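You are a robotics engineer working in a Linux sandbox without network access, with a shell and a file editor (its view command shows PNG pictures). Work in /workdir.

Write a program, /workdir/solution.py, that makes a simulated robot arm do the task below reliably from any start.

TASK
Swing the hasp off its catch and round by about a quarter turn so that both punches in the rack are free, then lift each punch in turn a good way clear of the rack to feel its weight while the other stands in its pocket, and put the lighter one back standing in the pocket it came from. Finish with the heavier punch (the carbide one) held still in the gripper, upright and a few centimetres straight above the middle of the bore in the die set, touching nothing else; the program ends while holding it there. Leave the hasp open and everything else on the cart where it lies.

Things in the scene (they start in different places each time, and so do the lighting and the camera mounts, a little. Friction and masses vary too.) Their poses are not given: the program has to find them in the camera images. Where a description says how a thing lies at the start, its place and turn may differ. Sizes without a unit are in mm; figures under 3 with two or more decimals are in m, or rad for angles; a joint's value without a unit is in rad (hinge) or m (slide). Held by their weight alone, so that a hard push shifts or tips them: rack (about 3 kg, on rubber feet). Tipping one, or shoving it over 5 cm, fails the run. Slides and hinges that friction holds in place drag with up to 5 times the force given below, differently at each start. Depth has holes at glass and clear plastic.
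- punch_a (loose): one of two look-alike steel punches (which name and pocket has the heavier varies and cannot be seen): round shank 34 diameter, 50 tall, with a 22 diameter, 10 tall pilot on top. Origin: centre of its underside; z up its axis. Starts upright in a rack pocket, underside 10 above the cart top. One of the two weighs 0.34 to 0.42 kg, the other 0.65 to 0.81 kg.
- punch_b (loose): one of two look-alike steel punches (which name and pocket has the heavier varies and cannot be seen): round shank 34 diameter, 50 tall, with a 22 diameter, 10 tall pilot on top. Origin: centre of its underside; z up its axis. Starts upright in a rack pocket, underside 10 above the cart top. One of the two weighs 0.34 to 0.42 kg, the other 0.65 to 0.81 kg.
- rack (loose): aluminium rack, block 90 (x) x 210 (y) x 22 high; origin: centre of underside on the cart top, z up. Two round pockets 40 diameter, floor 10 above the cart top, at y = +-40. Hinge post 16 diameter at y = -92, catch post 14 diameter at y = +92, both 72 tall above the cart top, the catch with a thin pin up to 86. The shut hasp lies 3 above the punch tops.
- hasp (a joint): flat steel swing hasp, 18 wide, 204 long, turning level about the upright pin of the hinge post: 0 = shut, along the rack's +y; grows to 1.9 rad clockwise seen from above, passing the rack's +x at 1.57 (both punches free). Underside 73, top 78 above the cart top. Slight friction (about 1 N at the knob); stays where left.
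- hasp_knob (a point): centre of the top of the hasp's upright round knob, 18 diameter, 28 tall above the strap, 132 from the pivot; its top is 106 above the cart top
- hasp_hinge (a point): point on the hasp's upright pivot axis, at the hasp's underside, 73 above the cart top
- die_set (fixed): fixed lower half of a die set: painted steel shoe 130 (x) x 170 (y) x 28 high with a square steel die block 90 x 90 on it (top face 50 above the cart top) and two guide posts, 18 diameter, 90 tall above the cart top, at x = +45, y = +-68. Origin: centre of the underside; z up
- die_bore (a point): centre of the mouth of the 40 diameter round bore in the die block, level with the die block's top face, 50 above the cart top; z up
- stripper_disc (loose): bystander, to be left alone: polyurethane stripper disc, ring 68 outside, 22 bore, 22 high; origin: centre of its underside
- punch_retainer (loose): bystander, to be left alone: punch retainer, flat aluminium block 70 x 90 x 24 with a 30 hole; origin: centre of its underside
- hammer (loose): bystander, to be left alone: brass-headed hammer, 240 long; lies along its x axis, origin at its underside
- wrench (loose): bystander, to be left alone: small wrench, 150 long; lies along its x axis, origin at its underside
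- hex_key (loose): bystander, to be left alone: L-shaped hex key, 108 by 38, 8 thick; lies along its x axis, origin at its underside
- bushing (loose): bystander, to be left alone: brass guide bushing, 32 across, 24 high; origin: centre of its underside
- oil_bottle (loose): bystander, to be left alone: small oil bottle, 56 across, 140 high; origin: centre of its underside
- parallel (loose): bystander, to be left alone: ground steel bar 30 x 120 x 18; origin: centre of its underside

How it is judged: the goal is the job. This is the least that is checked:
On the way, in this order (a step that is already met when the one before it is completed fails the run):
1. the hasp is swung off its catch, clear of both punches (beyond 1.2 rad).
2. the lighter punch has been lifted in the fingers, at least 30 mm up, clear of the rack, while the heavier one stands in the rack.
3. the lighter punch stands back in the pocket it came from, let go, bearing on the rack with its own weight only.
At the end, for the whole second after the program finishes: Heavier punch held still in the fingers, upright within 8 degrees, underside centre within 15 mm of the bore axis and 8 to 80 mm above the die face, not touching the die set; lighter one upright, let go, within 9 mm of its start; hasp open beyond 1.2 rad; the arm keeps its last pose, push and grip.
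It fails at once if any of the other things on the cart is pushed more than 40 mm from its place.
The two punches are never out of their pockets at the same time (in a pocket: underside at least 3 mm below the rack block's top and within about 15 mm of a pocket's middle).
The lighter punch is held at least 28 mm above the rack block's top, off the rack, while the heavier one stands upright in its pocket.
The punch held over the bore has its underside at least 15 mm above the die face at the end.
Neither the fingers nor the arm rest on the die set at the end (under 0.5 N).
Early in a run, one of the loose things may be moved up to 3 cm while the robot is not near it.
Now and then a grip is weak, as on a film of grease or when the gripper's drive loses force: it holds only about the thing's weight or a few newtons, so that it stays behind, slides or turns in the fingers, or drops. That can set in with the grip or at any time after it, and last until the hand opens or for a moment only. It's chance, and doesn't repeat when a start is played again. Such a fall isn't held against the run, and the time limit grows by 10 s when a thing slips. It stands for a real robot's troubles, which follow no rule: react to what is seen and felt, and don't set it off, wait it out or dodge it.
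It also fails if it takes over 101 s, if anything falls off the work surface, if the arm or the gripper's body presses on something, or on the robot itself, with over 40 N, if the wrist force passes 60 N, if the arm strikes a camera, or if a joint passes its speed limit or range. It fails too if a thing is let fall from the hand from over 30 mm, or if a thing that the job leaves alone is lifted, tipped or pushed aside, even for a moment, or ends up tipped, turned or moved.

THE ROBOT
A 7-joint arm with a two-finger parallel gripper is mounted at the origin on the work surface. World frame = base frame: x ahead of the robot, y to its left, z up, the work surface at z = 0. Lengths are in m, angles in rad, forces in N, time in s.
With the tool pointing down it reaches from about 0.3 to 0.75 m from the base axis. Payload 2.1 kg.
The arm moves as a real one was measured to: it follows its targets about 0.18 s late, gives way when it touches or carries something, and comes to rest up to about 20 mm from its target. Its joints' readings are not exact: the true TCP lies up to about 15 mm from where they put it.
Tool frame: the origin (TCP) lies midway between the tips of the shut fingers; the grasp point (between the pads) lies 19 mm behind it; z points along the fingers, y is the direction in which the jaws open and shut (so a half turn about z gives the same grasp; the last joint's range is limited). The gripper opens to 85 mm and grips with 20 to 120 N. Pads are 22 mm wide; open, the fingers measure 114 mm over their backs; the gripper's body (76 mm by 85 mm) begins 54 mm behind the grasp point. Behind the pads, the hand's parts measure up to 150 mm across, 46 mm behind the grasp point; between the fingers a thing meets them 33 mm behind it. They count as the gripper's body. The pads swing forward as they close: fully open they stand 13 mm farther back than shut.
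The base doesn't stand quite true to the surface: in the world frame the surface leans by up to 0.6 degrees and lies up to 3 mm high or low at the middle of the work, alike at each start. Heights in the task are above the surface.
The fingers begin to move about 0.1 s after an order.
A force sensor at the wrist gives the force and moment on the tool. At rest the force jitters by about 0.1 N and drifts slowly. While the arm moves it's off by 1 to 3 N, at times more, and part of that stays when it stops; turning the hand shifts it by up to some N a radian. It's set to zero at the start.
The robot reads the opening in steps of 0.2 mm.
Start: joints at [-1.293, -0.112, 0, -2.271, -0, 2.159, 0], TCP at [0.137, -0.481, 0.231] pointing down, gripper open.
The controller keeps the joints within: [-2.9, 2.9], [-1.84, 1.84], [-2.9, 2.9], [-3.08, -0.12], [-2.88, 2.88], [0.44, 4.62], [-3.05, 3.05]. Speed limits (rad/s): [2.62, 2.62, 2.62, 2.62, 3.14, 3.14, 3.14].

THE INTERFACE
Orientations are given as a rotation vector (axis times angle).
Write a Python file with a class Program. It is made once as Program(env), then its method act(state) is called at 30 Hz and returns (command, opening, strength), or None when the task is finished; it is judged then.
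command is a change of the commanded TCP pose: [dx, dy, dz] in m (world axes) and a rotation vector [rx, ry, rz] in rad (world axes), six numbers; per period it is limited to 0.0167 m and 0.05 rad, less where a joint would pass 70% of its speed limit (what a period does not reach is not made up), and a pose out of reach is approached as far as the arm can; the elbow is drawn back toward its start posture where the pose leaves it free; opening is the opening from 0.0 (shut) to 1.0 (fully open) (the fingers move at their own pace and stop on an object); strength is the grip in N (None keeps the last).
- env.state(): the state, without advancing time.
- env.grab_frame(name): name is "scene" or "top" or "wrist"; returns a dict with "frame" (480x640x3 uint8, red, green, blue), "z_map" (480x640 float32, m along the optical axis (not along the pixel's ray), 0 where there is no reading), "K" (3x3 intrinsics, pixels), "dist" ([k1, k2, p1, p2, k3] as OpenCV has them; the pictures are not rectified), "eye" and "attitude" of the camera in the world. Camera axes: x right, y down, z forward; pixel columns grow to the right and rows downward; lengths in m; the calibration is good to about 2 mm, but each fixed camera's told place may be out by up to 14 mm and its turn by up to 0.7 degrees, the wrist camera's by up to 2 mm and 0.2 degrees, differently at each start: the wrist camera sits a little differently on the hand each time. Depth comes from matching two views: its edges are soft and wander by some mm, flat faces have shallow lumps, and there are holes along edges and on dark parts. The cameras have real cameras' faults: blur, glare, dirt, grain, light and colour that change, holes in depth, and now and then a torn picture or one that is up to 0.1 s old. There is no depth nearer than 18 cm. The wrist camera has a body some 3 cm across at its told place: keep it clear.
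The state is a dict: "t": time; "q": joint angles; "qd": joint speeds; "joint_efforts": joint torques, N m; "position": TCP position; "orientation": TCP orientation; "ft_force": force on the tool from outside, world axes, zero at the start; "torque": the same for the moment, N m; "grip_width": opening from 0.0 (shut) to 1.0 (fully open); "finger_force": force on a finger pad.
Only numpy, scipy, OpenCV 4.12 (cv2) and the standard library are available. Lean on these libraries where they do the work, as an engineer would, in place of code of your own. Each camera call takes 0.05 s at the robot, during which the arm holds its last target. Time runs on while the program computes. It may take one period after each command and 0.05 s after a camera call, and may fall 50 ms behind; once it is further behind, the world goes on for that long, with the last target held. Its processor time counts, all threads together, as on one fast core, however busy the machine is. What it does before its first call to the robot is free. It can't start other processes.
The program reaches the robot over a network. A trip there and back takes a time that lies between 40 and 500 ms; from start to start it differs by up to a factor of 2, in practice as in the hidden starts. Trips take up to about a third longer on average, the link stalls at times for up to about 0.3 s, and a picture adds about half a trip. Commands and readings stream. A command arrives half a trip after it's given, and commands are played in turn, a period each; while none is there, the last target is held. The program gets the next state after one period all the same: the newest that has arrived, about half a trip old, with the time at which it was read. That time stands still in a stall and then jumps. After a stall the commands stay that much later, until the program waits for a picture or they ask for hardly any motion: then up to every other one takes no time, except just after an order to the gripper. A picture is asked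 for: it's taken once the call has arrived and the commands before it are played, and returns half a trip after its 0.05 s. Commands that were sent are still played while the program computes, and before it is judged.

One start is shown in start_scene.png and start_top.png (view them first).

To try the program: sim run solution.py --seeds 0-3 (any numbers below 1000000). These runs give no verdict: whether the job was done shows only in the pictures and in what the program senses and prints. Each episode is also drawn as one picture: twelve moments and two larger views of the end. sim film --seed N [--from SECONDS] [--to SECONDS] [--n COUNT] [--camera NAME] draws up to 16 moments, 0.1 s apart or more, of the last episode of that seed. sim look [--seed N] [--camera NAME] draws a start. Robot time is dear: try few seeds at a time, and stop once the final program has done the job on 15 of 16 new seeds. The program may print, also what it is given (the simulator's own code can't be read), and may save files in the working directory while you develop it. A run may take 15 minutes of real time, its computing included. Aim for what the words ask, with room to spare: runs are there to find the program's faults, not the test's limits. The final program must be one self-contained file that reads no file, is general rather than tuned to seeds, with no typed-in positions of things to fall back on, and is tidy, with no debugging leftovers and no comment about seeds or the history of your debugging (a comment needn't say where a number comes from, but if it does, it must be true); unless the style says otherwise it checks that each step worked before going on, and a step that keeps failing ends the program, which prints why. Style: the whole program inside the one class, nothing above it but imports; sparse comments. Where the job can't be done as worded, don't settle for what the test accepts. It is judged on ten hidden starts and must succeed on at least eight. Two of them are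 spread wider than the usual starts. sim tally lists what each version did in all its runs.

View /workdir/start_scene.png

View /workdir/start_top.png

```bash
cd /workdir; ls -la; sim --help; sim run --help; sim look --help; sim film --help; nproc; python3 -c "import cv2,scipy,numpy;print(cv2.__version__,scipy.__version__,numpy.__version__)"
```

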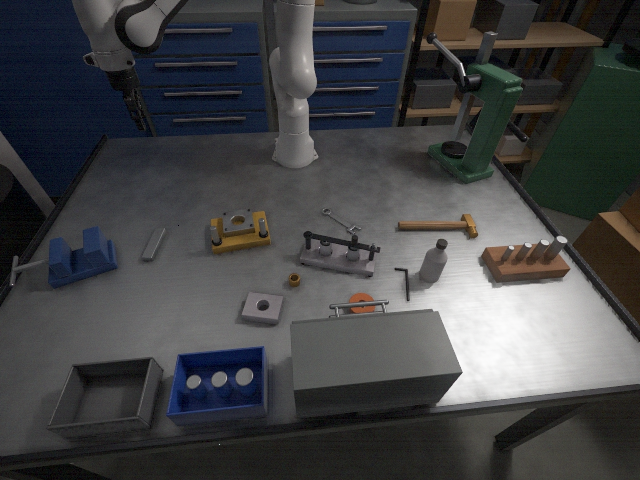

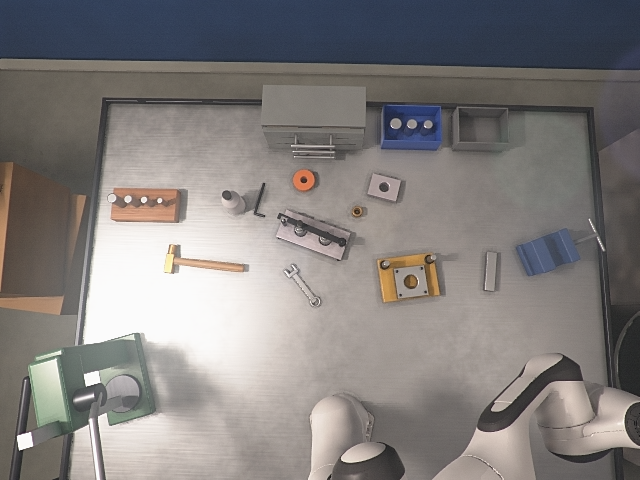

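```text
total 864
drwxr-xr-x  3 agent agent   4096 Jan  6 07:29 .
drwxr-xr-x 23 root  root    4096 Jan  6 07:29 ..
drwxr-xr-x  2 agent agent   4096 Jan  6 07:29 pics
-rw-r--r--  1 agent agent 486666 Jan  1  1970 start_scene.png
-rw-r--r--  1 agent agent 382617 Jan  1  1970 start_top.png
usage: sim [-h] {run,look,film,tally} ...

positional arguments:
  {run,look,film,tally}

options:
  -h, --help            show this help message and exit
usage: sim run [-h] [--seeds SEEDS] [--film] program

positional arguments:
  program

options:
  -h, --help     show this help message and exit
  --seeds SEEDS
  --film
usage: sim look [-h] [--seed SEED] [--camera CAMERA]

options:
  -h, --help       show this help message and exit
  --seed SEED
  --camera CAMERA
usage: sim film [-h] [--seed SEED] [--from START] [--to STOP] [--n N]
                [--camera CAMERA]

options:
  -h, --help       show this help message and exit
  --seed SEED
  --from START
  --to STOP
  --n N
  --camera CAMERA
4
4.12.0 1.16.1 2.3.5
```

```bash
cd /workdir; for s in 1 2 3 4 5 6; do sim look --seed $s --camera top; done; sim look --seed 1 --camera wrist; ls pics; sim tally
```

```text
picture: /workdir/pics/look_1.png
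picture: /workdir/pics/look_2.png
picture: /workdir/pics/look_3.png
picture: /workdir/pics/look_4.png
picture: /workdir/pics/look_5.png
picture: /workdir/pics/look_6.png
picture: /workdir/pics/look_7.png
look_1.png
look_2.png
look_3.png
look_4.png
look_5.png
look_6.png
look_7.png
no runs yet
```

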